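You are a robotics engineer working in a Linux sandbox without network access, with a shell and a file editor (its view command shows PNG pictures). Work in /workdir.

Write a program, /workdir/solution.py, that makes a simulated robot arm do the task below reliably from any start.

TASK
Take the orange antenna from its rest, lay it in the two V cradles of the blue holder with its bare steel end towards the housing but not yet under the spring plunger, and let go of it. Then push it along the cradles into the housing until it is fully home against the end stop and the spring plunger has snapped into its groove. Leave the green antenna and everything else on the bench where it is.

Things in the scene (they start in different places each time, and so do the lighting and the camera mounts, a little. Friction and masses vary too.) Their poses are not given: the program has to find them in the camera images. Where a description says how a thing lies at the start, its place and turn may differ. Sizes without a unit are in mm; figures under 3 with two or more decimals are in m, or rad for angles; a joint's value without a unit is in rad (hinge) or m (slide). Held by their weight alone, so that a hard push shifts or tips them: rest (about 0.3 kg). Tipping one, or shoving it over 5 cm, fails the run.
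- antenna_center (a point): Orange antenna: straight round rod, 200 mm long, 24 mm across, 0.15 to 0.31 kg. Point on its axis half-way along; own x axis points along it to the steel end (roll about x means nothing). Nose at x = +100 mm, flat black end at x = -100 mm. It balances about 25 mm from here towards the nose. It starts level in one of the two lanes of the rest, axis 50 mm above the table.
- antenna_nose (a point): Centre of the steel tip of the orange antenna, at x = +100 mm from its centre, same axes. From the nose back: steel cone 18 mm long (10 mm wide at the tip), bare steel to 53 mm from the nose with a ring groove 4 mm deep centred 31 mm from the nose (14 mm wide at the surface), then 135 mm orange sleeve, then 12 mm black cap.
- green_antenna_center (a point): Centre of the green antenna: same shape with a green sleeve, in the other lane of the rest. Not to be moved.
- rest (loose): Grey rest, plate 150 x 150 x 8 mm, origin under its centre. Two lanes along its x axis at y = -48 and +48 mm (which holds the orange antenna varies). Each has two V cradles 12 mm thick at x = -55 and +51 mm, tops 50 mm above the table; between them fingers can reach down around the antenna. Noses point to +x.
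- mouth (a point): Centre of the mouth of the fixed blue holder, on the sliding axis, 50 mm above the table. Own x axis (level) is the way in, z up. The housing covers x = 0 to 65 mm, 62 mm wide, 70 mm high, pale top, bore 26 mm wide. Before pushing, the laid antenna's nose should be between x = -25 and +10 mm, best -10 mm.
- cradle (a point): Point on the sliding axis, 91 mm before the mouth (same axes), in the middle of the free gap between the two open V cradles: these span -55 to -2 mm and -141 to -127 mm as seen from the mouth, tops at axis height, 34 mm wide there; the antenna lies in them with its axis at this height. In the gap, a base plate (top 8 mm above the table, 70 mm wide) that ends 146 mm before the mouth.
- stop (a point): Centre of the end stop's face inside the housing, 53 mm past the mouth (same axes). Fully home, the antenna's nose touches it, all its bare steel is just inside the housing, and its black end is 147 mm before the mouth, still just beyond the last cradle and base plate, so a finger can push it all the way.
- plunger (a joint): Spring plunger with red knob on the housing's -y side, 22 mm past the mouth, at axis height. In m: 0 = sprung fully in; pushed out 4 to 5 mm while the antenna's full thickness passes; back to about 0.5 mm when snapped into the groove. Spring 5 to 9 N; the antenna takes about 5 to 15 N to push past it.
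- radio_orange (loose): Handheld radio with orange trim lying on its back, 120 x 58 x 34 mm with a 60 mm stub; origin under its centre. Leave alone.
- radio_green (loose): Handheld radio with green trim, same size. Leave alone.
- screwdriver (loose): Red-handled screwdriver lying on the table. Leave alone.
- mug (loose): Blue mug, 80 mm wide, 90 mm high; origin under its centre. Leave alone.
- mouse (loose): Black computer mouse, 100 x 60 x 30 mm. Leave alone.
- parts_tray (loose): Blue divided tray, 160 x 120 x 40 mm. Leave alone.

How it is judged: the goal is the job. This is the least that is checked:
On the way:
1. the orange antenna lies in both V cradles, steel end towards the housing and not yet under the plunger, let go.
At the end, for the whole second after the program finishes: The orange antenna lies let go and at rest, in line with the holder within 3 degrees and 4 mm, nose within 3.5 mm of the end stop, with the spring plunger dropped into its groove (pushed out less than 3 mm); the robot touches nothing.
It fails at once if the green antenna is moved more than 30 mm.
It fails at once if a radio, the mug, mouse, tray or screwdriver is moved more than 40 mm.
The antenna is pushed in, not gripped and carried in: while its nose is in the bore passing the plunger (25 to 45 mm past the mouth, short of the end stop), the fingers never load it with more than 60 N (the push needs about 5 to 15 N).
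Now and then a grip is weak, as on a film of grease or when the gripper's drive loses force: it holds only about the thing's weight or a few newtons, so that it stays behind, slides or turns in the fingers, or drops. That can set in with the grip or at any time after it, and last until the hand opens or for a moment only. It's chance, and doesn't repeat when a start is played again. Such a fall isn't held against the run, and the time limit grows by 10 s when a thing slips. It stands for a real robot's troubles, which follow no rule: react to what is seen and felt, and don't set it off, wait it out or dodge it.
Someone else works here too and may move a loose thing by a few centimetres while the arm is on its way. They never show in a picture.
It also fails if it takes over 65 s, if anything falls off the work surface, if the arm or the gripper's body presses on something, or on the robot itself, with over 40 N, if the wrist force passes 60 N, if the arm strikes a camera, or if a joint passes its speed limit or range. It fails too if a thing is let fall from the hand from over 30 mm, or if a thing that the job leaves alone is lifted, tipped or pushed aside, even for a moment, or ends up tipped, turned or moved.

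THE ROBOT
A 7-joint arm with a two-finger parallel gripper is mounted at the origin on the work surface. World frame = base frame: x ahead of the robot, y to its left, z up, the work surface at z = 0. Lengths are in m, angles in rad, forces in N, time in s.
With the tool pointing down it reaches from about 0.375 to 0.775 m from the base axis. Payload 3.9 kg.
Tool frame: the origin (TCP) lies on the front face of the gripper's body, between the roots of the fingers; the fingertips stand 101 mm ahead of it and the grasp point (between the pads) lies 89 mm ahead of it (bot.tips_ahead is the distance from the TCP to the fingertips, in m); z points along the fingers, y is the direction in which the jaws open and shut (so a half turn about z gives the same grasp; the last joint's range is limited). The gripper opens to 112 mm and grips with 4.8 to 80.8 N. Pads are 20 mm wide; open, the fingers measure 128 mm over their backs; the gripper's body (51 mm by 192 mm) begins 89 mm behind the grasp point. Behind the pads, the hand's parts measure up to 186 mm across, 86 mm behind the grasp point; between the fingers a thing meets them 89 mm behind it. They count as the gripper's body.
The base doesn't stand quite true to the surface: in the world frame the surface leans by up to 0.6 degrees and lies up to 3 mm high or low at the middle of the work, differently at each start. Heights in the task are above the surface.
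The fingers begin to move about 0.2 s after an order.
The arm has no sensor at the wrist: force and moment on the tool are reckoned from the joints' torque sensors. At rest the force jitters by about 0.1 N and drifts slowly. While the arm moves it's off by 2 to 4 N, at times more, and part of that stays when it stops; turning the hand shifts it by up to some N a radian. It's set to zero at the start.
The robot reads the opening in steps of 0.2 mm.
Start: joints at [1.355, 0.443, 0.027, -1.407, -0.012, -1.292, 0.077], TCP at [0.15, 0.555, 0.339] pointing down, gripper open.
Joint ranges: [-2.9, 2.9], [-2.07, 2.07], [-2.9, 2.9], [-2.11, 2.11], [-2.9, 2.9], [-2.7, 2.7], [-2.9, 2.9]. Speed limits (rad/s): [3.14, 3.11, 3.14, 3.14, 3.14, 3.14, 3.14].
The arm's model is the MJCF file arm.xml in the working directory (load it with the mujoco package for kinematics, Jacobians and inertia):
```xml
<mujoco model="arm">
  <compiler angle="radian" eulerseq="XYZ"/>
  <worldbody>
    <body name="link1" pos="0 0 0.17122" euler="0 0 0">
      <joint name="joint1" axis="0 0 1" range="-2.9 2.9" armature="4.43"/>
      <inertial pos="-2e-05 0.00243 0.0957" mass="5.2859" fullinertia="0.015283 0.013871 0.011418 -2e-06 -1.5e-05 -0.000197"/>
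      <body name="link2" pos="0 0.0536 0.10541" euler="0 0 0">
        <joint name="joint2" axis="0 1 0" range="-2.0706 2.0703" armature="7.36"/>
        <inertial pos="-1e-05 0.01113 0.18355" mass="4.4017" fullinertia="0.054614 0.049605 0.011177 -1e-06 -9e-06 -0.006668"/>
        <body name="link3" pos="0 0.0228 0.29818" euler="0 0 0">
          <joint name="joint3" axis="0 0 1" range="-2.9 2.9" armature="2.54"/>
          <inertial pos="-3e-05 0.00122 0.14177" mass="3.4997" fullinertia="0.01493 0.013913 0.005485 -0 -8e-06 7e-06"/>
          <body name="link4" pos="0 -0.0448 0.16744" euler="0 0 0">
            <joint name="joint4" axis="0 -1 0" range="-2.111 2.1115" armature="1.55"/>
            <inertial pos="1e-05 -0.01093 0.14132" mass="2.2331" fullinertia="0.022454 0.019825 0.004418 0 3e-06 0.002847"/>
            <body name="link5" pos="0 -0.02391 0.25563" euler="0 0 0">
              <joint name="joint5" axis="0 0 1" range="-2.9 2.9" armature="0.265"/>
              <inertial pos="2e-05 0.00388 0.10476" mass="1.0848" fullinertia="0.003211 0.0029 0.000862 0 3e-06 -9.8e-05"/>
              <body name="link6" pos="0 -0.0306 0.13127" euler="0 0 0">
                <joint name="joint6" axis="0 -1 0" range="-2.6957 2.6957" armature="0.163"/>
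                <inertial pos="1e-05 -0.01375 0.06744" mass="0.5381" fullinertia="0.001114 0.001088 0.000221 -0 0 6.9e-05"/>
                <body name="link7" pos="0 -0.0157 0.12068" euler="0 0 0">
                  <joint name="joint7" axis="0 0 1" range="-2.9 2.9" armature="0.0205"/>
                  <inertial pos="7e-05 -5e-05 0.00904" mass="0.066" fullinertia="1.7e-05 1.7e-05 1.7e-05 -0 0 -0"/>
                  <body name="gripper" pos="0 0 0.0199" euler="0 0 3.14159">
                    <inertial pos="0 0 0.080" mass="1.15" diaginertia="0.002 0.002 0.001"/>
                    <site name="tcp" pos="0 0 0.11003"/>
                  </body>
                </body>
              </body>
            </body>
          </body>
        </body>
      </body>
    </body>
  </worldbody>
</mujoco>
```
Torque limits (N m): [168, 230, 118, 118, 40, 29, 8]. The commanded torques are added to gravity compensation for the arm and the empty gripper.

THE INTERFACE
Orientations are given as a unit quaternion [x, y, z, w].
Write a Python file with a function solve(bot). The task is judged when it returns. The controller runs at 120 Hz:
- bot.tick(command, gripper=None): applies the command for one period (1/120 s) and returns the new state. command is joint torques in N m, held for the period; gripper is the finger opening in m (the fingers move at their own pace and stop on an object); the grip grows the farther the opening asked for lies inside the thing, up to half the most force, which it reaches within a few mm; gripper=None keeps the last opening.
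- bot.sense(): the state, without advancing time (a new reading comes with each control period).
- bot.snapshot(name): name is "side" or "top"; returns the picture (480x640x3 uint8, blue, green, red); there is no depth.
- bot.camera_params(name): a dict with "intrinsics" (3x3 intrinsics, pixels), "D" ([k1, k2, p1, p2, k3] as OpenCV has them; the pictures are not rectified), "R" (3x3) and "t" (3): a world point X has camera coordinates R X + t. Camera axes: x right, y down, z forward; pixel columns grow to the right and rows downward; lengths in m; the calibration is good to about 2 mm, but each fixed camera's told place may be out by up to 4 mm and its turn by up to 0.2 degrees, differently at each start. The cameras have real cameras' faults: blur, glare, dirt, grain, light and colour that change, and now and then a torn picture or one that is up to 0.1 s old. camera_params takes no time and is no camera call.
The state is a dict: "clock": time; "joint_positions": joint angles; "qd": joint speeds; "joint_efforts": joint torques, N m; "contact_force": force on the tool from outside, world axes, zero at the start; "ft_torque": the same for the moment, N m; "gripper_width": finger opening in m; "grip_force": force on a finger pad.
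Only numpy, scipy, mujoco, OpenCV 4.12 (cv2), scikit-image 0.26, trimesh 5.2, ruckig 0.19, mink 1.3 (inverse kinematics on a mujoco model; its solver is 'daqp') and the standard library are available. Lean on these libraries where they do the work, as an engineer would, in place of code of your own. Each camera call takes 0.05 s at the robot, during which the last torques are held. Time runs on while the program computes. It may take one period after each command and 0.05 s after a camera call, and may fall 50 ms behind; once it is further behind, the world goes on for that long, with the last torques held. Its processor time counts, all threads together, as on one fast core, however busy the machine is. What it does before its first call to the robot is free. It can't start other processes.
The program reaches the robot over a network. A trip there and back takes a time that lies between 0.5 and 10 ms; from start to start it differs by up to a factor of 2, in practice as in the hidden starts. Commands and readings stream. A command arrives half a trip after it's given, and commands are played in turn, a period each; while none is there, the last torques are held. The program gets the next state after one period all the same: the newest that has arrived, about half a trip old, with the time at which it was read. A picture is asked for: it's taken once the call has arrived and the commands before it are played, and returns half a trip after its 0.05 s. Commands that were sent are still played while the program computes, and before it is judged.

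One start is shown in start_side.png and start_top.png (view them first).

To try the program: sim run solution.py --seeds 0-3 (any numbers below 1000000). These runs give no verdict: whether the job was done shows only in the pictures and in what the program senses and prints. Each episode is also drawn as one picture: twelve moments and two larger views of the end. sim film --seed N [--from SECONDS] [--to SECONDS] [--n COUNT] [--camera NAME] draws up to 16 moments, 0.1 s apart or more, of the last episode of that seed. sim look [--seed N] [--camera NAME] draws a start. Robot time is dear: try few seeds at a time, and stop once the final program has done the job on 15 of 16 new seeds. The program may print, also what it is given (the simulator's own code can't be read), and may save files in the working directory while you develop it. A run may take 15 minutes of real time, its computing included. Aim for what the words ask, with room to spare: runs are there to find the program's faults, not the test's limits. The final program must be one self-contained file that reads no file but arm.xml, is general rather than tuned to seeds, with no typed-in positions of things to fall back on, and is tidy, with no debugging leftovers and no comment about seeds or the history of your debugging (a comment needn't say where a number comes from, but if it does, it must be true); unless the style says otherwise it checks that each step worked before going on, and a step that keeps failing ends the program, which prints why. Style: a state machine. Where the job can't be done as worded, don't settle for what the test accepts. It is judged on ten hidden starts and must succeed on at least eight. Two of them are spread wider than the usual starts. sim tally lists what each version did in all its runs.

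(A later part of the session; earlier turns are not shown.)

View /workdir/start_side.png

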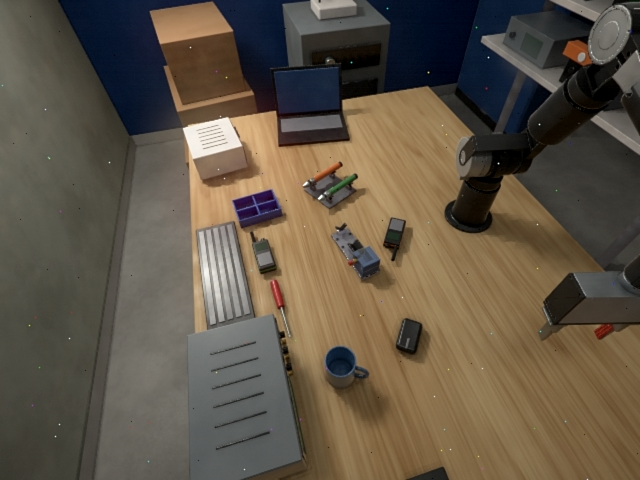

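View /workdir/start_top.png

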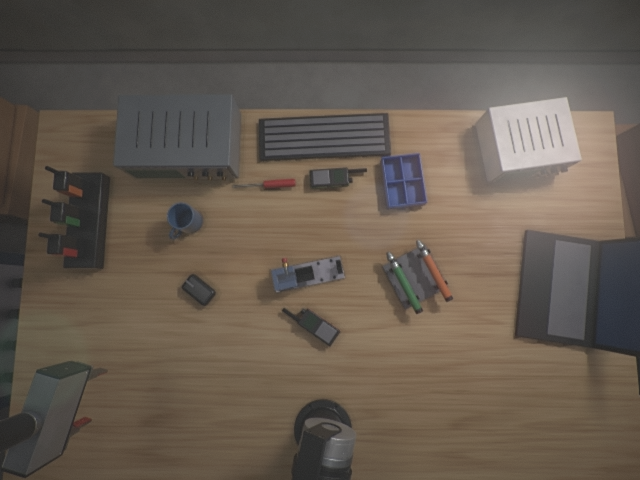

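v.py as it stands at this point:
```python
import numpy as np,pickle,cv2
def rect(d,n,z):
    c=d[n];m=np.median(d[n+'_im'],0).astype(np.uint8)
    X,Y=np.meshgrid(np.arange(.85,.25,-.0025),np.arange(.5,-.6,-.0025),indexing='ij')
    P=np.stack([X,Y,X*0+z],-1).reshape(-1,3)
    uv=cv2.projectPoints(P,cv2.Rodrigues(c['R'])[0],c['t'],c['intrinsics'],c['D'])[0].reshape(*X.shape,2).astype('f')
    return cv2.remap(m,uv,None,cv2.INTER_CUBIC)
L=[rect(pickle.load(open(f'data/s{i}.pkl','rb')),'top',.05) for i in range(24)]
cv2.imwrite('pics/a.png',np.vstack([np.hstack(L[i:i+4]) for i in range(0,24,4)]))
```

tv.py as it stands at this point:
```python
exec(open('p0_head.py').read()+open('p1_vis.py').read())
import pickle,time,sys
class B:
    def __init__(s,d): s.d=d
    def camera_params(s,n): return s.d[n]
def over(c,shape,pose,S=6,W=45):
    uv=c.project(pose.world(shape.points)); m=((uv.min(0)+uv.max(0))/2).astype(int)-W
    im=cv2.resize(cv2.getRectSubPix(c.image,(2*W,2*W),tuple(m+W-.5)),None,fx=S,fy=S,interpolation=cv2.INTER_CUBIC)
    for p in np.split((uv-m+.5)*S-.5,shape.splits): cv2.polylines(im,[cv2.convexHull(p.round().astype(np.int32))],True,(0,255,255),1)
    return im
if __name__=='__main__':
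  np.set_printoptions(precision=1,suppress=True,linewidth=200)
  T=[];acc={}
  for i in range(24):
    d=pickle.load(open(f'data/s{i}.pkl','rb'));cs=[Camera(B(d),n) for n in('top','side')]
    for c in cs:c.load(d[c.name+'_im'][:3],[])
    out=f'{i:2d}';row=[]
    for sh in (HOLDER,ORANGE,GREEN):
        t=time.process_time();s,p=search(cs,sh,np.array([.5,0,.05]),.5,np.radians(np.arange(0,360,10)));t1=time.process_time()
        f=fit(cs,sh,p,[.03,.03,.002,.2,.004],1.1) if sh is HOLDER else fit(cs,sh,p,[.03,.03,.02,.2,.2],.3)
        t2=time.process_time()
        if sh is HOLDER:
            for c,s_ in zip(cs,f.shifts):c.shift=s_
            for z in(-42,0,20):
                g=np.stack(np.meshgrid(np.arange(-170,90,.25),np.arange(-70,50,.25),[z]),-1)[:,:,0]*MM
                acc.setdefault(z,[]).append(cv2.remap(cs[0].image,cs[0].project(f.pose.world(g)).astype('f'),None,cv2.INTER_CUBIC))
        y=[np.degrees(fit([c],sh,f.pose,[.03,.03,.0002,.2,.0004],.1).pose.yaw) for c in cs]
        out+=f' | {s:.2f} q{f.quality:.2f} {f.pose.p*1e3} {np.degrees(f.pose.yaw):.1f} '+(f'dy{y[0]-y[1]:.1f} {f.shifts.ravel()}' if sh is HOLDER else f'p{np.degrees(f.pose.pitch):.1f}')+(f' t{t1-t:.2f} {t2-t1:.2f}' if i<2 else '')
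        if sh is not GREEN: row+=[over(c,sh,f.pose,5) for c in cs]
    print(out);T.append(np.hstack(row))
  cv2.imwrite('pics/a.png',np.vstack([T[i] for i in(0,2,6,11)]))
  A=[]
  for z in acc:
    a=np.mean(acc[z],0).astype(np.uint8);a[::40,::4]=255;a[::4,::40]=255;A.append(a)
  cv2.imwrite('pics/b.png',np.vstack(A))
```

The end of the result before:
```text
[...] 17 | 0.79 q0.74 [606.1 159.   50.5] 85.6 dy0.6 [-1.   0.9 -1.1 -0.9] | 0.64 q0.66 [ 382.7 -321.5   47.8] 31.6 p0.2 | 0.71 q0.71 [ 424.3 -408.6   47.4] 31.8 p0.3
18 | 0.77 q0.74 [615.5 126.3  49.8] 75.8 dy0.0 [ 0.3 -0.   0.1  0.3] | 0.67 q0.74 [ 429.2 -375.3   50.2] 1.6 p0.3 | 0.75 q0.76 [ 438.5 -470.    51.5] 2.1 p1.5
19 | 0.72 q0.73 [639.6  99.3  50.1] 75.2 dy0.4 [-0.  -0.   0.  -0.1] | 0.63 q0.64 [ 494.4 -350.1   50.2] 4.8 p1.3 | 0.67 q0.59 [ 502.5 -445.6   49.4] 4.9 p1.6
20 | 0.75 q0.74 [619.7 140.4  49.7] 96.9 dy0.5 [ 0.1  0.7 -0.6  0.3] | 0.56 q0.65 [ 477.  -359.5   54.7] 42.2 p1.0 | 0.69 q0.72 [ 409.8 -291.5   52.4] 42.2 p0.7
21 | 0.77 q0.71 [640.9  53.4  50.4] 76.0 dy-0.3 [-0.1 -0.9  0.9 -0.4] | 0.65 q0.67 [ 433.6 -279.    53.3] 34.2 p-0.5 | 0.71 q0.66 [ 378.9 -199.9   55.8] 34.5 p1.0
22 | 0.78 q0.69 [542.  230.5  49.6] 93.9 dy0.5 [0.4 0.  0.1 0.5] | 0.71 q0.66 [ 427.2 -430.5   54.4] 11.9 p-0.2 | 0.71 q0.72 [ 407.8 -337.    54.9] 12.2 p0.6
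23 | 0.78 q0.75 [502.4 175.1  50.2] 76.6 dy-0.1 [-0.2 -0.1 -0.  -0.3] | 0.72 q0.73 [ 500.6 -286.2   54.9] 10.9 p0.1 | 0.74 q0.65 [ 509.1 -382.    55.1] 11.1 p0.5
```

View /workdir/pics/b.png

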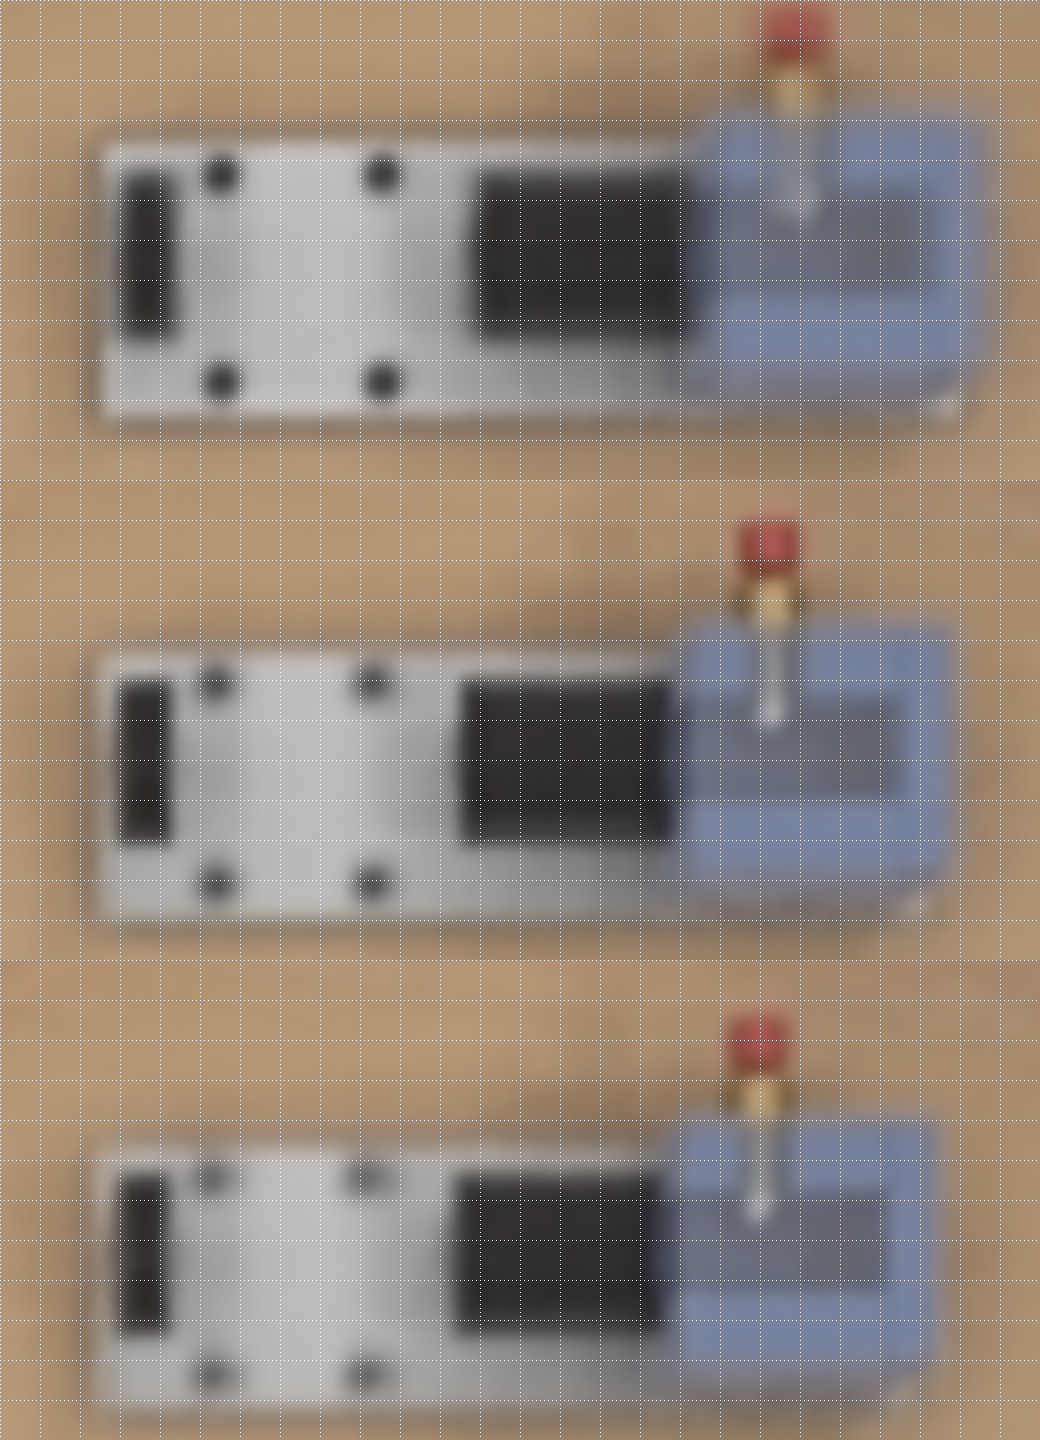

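```bash
cd /workdir; cat > p2_arm.py <<'E'

# -------------------------------------------------------------------------------- arm

GRASP_AHEAD = 89 * MM      # grasp point from the TCP
TIPS_AHEAD = 12 * MM       # fingertips from the grasp point
PAD_HALF_WIDTH = 10 * MM
FINGER_THICKNESS = 8 * MM
TOOL_DOWN = np.diag([1.0, -1.0, -1.0])
BANDWIDTH = 22.0           # of the joint servo, rad/s


class Arm:
    """Torque servo that leads the hand through Poses: grasp point, fingers down, jaws along y."""

    def __init__(self, bot):
        self.model = mujoco.MjModel.from_xml_path("arm.xml")
        self.model.opt.gravity[:] = 0  # the robot compensates gravity itself
        self.data = mujoco.MjData(self.model)
        self.bot = bot
        self.state = bot.sense()
        self.ik = mink.Configuration(self.model, np.array(self.state["joint_positions"]))
        self.reach_task = mink.FrameTask("tcp", "site", position_cost=1.0, orientation_cost=0.3)
        self.elbow_task = mink.PostureTask(self.model, cost=[0, 0, 0.02, 0, 0, 0, 0], gain=0.02)
        self.elbow_task.set_target(self.ik.q)
        self.limits = [mink.ConfigurationLimit(self.model, gain=0.1, min_distance_from_limits=0.03),
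                       mink.VelocityLimit(self.model, {f"joint{i}": 2.2 for i in range(1, 8)})]
        self.speed_ref = np.zeros(7)
        self.integral = np.zeros(7)
        self.opening = self.state["gripper_width"]
        self.forces = deque([self.state["contact_force"]], 5)
        self.update_model()
        self.goal = self.hand
        self.yaw_offset = self.goal.yaw - self.ik.q[0] + self.ik.q[6]

    def update_model(self):
        self.data.qpos[:] = self.state["joint_positions"]
        self.data.qvel[:] = self.state["qd"]
        mujoco.mj_forward(self.model, self.data)

    @property
    def hand(self):
        site = self.data.site("tcp")
        x, _, z = site.xmat.reshape(3, 3).T
        return Pose(site.xpos + GRASP_AHEAD * z, np.arctan2(x[1], x[0]), np.arcsin(x[2]))

    @property
    def force(self):
        return np.mean(self.forces, 0)

    @property
    def width(self):
        return self.state["gripper_width"]

    def wrist_angle(self, pose):
        """Roughly where the last joint stands with the hand at this pose."""
        return self.yaw_offset + np.arctan2(pose.p[1], pose.p[0]) - pose.yaw

    def solids(self):
        """Convex point sets that enclose the links, the gripper's body and the fingers."""
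        joints = [np.zeros(3), *self.data.xpos[2:8], self.data.site("tcp").xpos + 0.06 * UP]
        ball = np.vstack([box((-33, 33), (-33, 33), (-33, 33)), 57 * MM * np.eye(3), -57 * MM * np.eye(3)])
        sizes = (1.5, 1.4, 1.3, 1.2, 1.1, 1.0, 0.9)
        links = [np.vstack([a + size * ball, b + size * ball]) for a, b, size in zip(joints, joints[1:], sizes)]
        jaw = self.width / 2 / MM
        parts = [box((-29, 29), (-99, 99), (80, 180))]
        parts += [np.vstack([box((-12, 12), (side * (jaw - 1), side * (jaw + 10)), (-14,)),
                             box((-16, 16), (side * (jaw - 1), side * (jaw + 28)), (85,))]) for side in (-1, 1)]
        return links + [self.hand.world(part) for part in parts]

    def step(self, goal=None):
        """One control period: computed torque with an integrator against friction and payload."""
        self.goal = goal or self.goal
        R = self.goal.R @ TOOL_DOWN
        self.reach_task.set_target(mink.SE3.from_rotation_and_translation(
            mink.SO3.from_matrix(R), self.goal.p - GRASP_AHEAD * R[:, 2]))
        speed = mink.solve_ik(self.ik, [self.reach_task, self.elbow_task], DT, "daqp", 1e-5, limits=self.limits)
        error = self.ik.q - DT * self.speed_ref - self.data.qpos
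        feedback = BANDWIDTH ** 2 * error + 1.6 * BANDWIDTH * (self.speed_ref - self.data.qvel)
        self.integral = np.clip(self.integral + 4 * BANDWIDTH ** 2 * error * DT, -20, 20)
        torque = np.zeros(7)
        mujoco.mj_mulM(self.model, self.data, torque, (speed - self.speed_ref) / DT + feedback + self.integral)
        self.ik.integrate_inplace(speed, DT)
        self.speed_ref = speed
        self.state = self.bot.tick(torque + self.data.qfrc_bias, self.opening)
        self.forces.append(self.state["contact_force"])
        self.update_model()

    def hold(self, seconds):
        for _ in range(round(seconds / DT)):
            self.step()

    def move(self, target, speed, accel=1.0, until=None, arc=False):
        """Go straight, or round the base, to target; brake and return True as soon as until() holds."""
        a, b = self.goal.vector, target.vector
        length = max(np.linalg.norm(b[:3] - a[:3]), 0.25 * np.abs(b[3:] - a[3:]).max(), 1e-5)
        if arc:
            for v in (a, b):
                v[:2] = np.hypot(v[0], v[1]), np.arctan2(v[1], v[0])
        planner, now, then = ruckig.Ruckig(1, DT), ruckig.InputParameter(1), ruckig.OutputParameter(1)
        now.target_position, now.max_velocity = [length], [speed]
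        now.max_acceleration, now.max_jerk = [accel], [8 * accel]
        stopped, result = False, ruckig.Result.Working
        while result == ruckig.Result.Working:
            if until and not stopped and until():
                stopped = True
                now.control_interface = ruckig.ControlInterface.Velocity
                now.max_acceleration, now.max_jerk = [2.0], [60.0]
            result = planner.update(now, then)
            then.pass_to_input(now)
            v = a + (b - a) * then.new_position[0] / length
            if arc:
                v[:2] = v[0] * np.cos(v[1]), v[0] * np.sin(v[1])
            self.step(Pose.of(v))
        return stopped

E
cat p0_head.py p1_vis.py p2_arm.py > probe.py; cat >> probe.py <<'E'
import pickle,time
def solve(bot):
    L=[];S=[]
    class W:
        def __getattr__(s,n): return getattr(bot,n)
        def tick(s,u,g):
            st=bot.tick(u,g);L.append(dict(st,u=u,g=g,qr=arm.ik.q,goal=arm.goal.vector,hand=arm.hand.vector));return st
    arm=Arm(W());print(arm.goal,arm.yaw_offset)
    cs=[Camera(bot,n) for n in('top','side')]
    def look():
        for c in cs:
            fr=[]
            for _ in range(3): fr.append(bot.snapshot(c.name));arm.hold(.03)
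            c.load(fr,arm.solids());S.append((c.image,c.clear))
    y=arm.yaw_offset
    def Y(a): return y+wrap(2*(a-y))/2
    t=time.process_time()
    arm.opening=0
    arm.move(Pose(np.array([.58,.36,.5]),Y(0)),.5,1.2,arc=True);arm.hold(.3);look()
    arm.move(Pose(np.array([.58,.36,.5]),Y(1.3)),.5,1.2);arm.hold(.3);look()
    arm.opening=.06
    arm.move(Pose(np.array([.47,-.3,.12]),Y(.4)),.6,1.2,arc=True);arm.hold(.3);look()
    arm.move(arm.goal.moved(-.03*UP),.03);arm.hold(.3)
    arm.move(arm.goal.moved(np.array([0,.04,0])),.03);arm.hold(.3)
    print((time.process_time()-t)/len(L))
    t=time.process_time()
    while time.process_time()-t<.5: pass
    arm.hold(.3)
    pickle.dump((L,S),open('data/probe.pkl','wb'))
E
sim run probe.py --seeds 2
cat > pl.py <<'E'
import pickle,numpy as np,cv2
def plot(t,series,path):
    ims=[]
    C=[(0,0,255),(0,160,0),(255,0,0),(0,0,0),(200,0,200),(200,200,0),(0,160,255)]
    for name,y in series:
        y=np.array(y).reshape(len(t),-1);im=np.full((230,1600,3),255,np.uint8);lo,hi=y.min(),y.max()+1e-9
        X=lambda t_:(t_-t[0])/(t[-1]-t[0])*1590;Yf=lambda v:222-(v-lo)/(hi-lo)*200
        for s in range(int(t[0])+1,int(t[-1])+1):cv2.line(im,(int(X(s)),0),(int(X(s)),230),(220,)*3);cv2.putText(im,str(s),(int(X(s)),228),0,.35,(90,)*3)
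        cv2.line(im,(0,int(Yf(0))),(1600,int(Yf(0))),(200,)*3)
        for k in range(y.shape[1]):cv2.polylines(im,[np.c_[X(t),Yf(y[:,k])].astype(np.int32)],False,C[k])
        cv2.putText(im,f'{name} [{lo:.3g},{hi:.3g}]',(5,14),0,.55,(0,0,0));ims.append(im)
    cv2.imwrite(path,np.vstack(ims))
if __name__=='__main__':
    L,S=pickle.load(open('data/probe.pkl','rb'));G=lambda k:np.array([l[k] for l in L])
    e=G('goal')[:-2]-G('hand')[2:];e=np.r_[e,e[-2:]];e[:,3]=(e[:,3]+3.14159)%6.28318-3.14159
    plot(G('clock'),[('qd',G('qd')),('e mm',e[:,:3]*1e3),('e deg',e[:,3:]*57.3),('u',G('u')[:,:4]),('u wrist',G('u')[:,4:]),('F',G('contact_force')),('w',np.c_[G('g'),G('gripper_width')])],'pics/a.png')
    I=[]
    for im,c in S:
        im=im.copy();im[cv2.morphologyEx(c,cv2.MORPH_GRADIENT,np.ones((2,2)))>0]=(0,255,255);I.append(im)
    cv2.imwrite('pics/b.png',cv2.resize(np.vstack([np.hstack([I[1],I[3]]),np.hstack(I[4:6])]),None,fx=1.5,fy=1.5))
E
python pl.py
```

View /workdir/pics/a.png

View /workdir/pics/b.png

```text
seed 2: stopped at 1.49 s: the force at the wrist passed 60 N (1.49 s)
  peaks (forces smoothed over 0.04 s; joint_speed as a share of its limit): {'wrist_N': 66.5, 'joint_speed': 0.77}
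  printed:
    Pose(p=array([0.15032971, 0.55465423, 0.2496341 ]), yaw=np.float64(1.306103797103774), pitch=np.float64(-0.0013678222494135962)) 0.02819109427557133
seed 2 drawn, picture: /workdir/pics/film_25_2.png
1 run
Traceback (most recent call last):
  File "/workdir/pl.py", line 14, in <module>
    L,S=pickle.load(open('data/probe.pkl','rb'));G=lambda k:np.array([l[k] for l in L])
                    ~~~~^^^^^^^^^^^^^^^^^^^^^^^
FileNotFoundError: [Errno 2] No such file or directory: 'data/probe.pkl'
```

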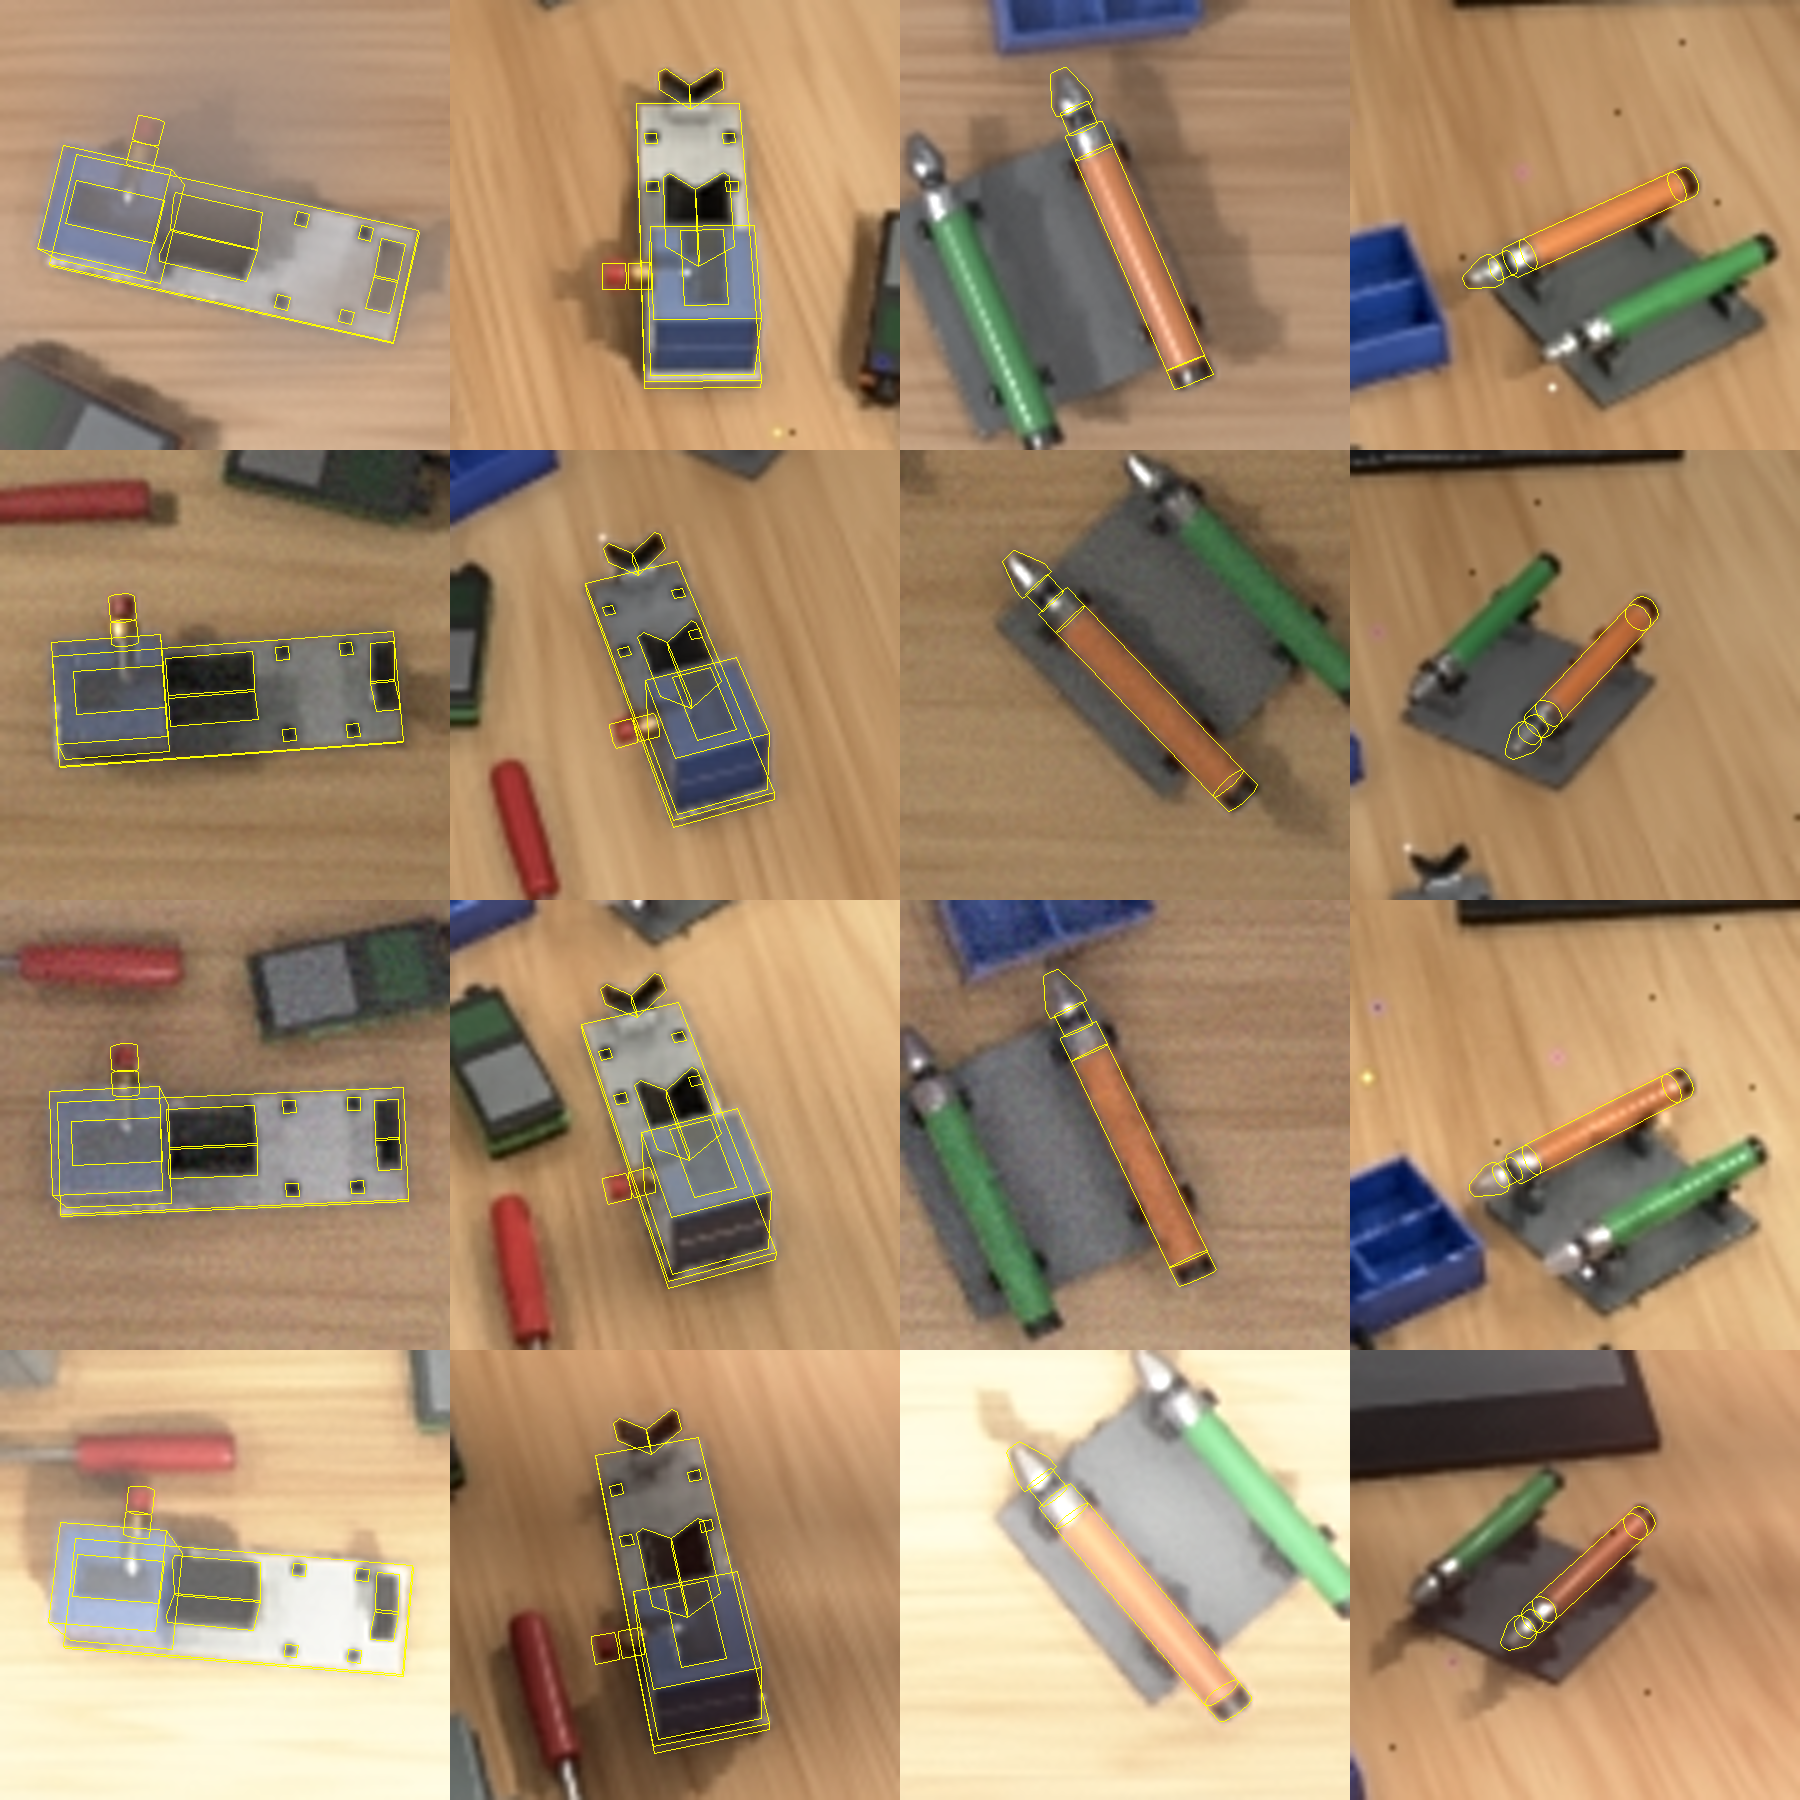

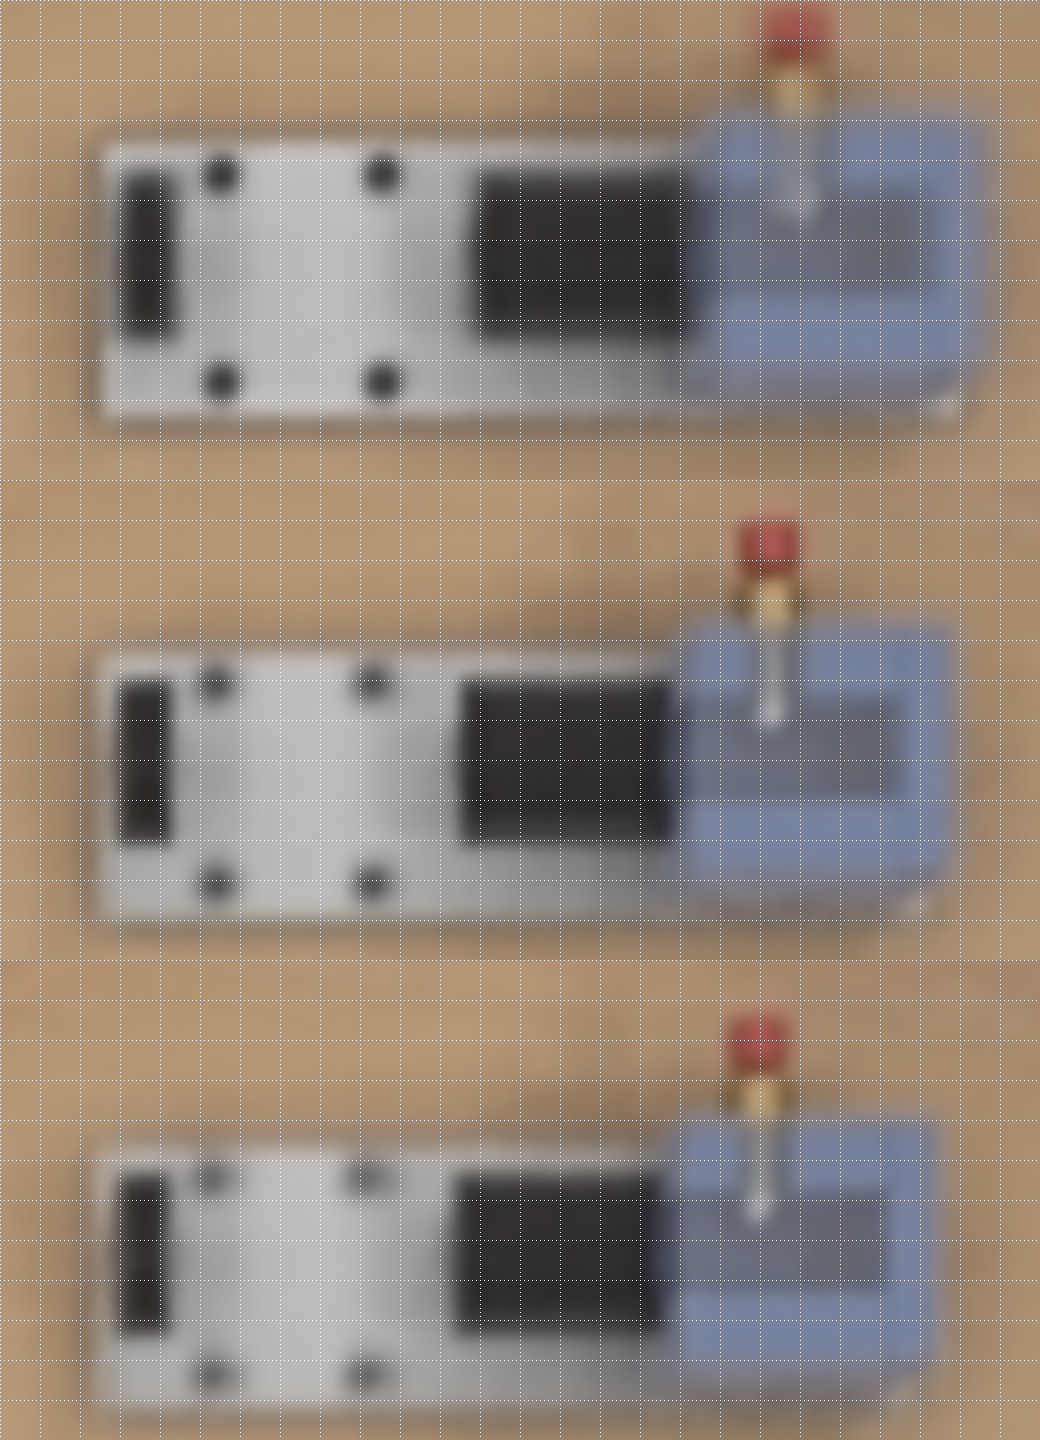

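```bash
cd /workdir; cat > mock.py <<'E'
exec(open('p0_head.py').read()+open('p1_vis.py').read()+open('p2_arm.py').read())
class M:
    def __init__(s):
        s.m=mujoco.MjModel.from_xml_path('arm.xml');s.m.opt.gravity[:]=0;s.m.opt.timestep=DT/4;s.m.dof_frictionloss[:]=[2,2,1,1,.4,.3,.1];s.d=mujoco.MjData(s.m)
        s.d.qpos[:]=[1.355,0.443,0.027,-1.407,-0.012,-1.292,0.077];s.u=np.zeros(7);s.mx=0
    def sense(s): return dict(joint_positions=s.d.qpos.copy(),qd=s.d.qvel.copy(),gripper_width=.1,contact_force=np.zeros(3),clock=s.d.time)
    def tick(s,u,g):
        s.d.qfrc_applied[:]=s.u;s.u=u;mujoco.mj_step(s.m,s.d,4);s.mx=max(s.mx,abs(s.d.qvel).max());return s.sense()
np.set_printoptions(precision=2,suppress=True)
for P in ([.58,.36,.5],[.52,.33,.35],[.36,0,.05],[.3,0,.05],[.3,0,.15],[.36,0,.15],[.78,0,.12],[.8,0,.12],[.82,0,.12],[.78,0,.2]):
    b=M();a=Arm(b);a.move(Pose(np.array(P),.5),.5,1.2,arc=True);a.hold(.3);print(P,(a.hand.p-P)*1e3,a.ik.q,round(b.mx,2))
E
python mock.py
```

```text
[0.58, 0.36, 0.5] [-6.55 -4.26 -8.41] [ 0.32  0.78  1.69 -0.29 -1.4  -2.32  0.23] 2.63
[0.52, 0.33, 0.35] [-0.11  0.16  0.  ] [ 0.61  0.51  0.03 -1.05 -0.01 -1.59  0.14] 0.84
[0.36, 0, 0.05] [-0.07 -0.36 -0.09] [ 0.64  0.59 -0.71 -2.08  0.6  -0.69 -0.97] 2.07
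[0.3, 0, 0.05] [12.29  0.87  4.34] [ 0.85  1.32 -1.51 -2.08  1.34 -1.41 -1.7 ] 2.55
[0.3, 0, 0.15] [ 0.26 -0.5   0.11] [ 1.08  0.5  -1.19 -2.08  0.59 -0.95 -0.93] 2.39
[0.36, 0, 0.15] [-0.07 -0.22 -0.07] [ 0.37  0.19 -0.3  -2.08  0.07 -0.88 -0.46] 1.23
[0.78, 0, 0.12] [ 0.02 -0.54 -0.04] [ 0.04  1.02  0.03 -0.71 -0.02 -1.41 -0.44] 0.78
[0.8, 0, 0.12] [ 0.02 -0.52 -0.04] [ 0.04  1.09  0.03 -0.57 -0.02 -1.49 -0.44] 0.76
[0.82, 0, 0.12] [ 0.02 -0.53 -0.05] [ 0.04  1.18  0.03 -0.36 -0.03 -1.59 -0.45] 0.9
[0.78, 0, 0.2] [ 0.02 -0.53 -0.01] [ 0.04  1.    0.03 -0.54 -0.02 -1.6  -0.44] 0.78
```

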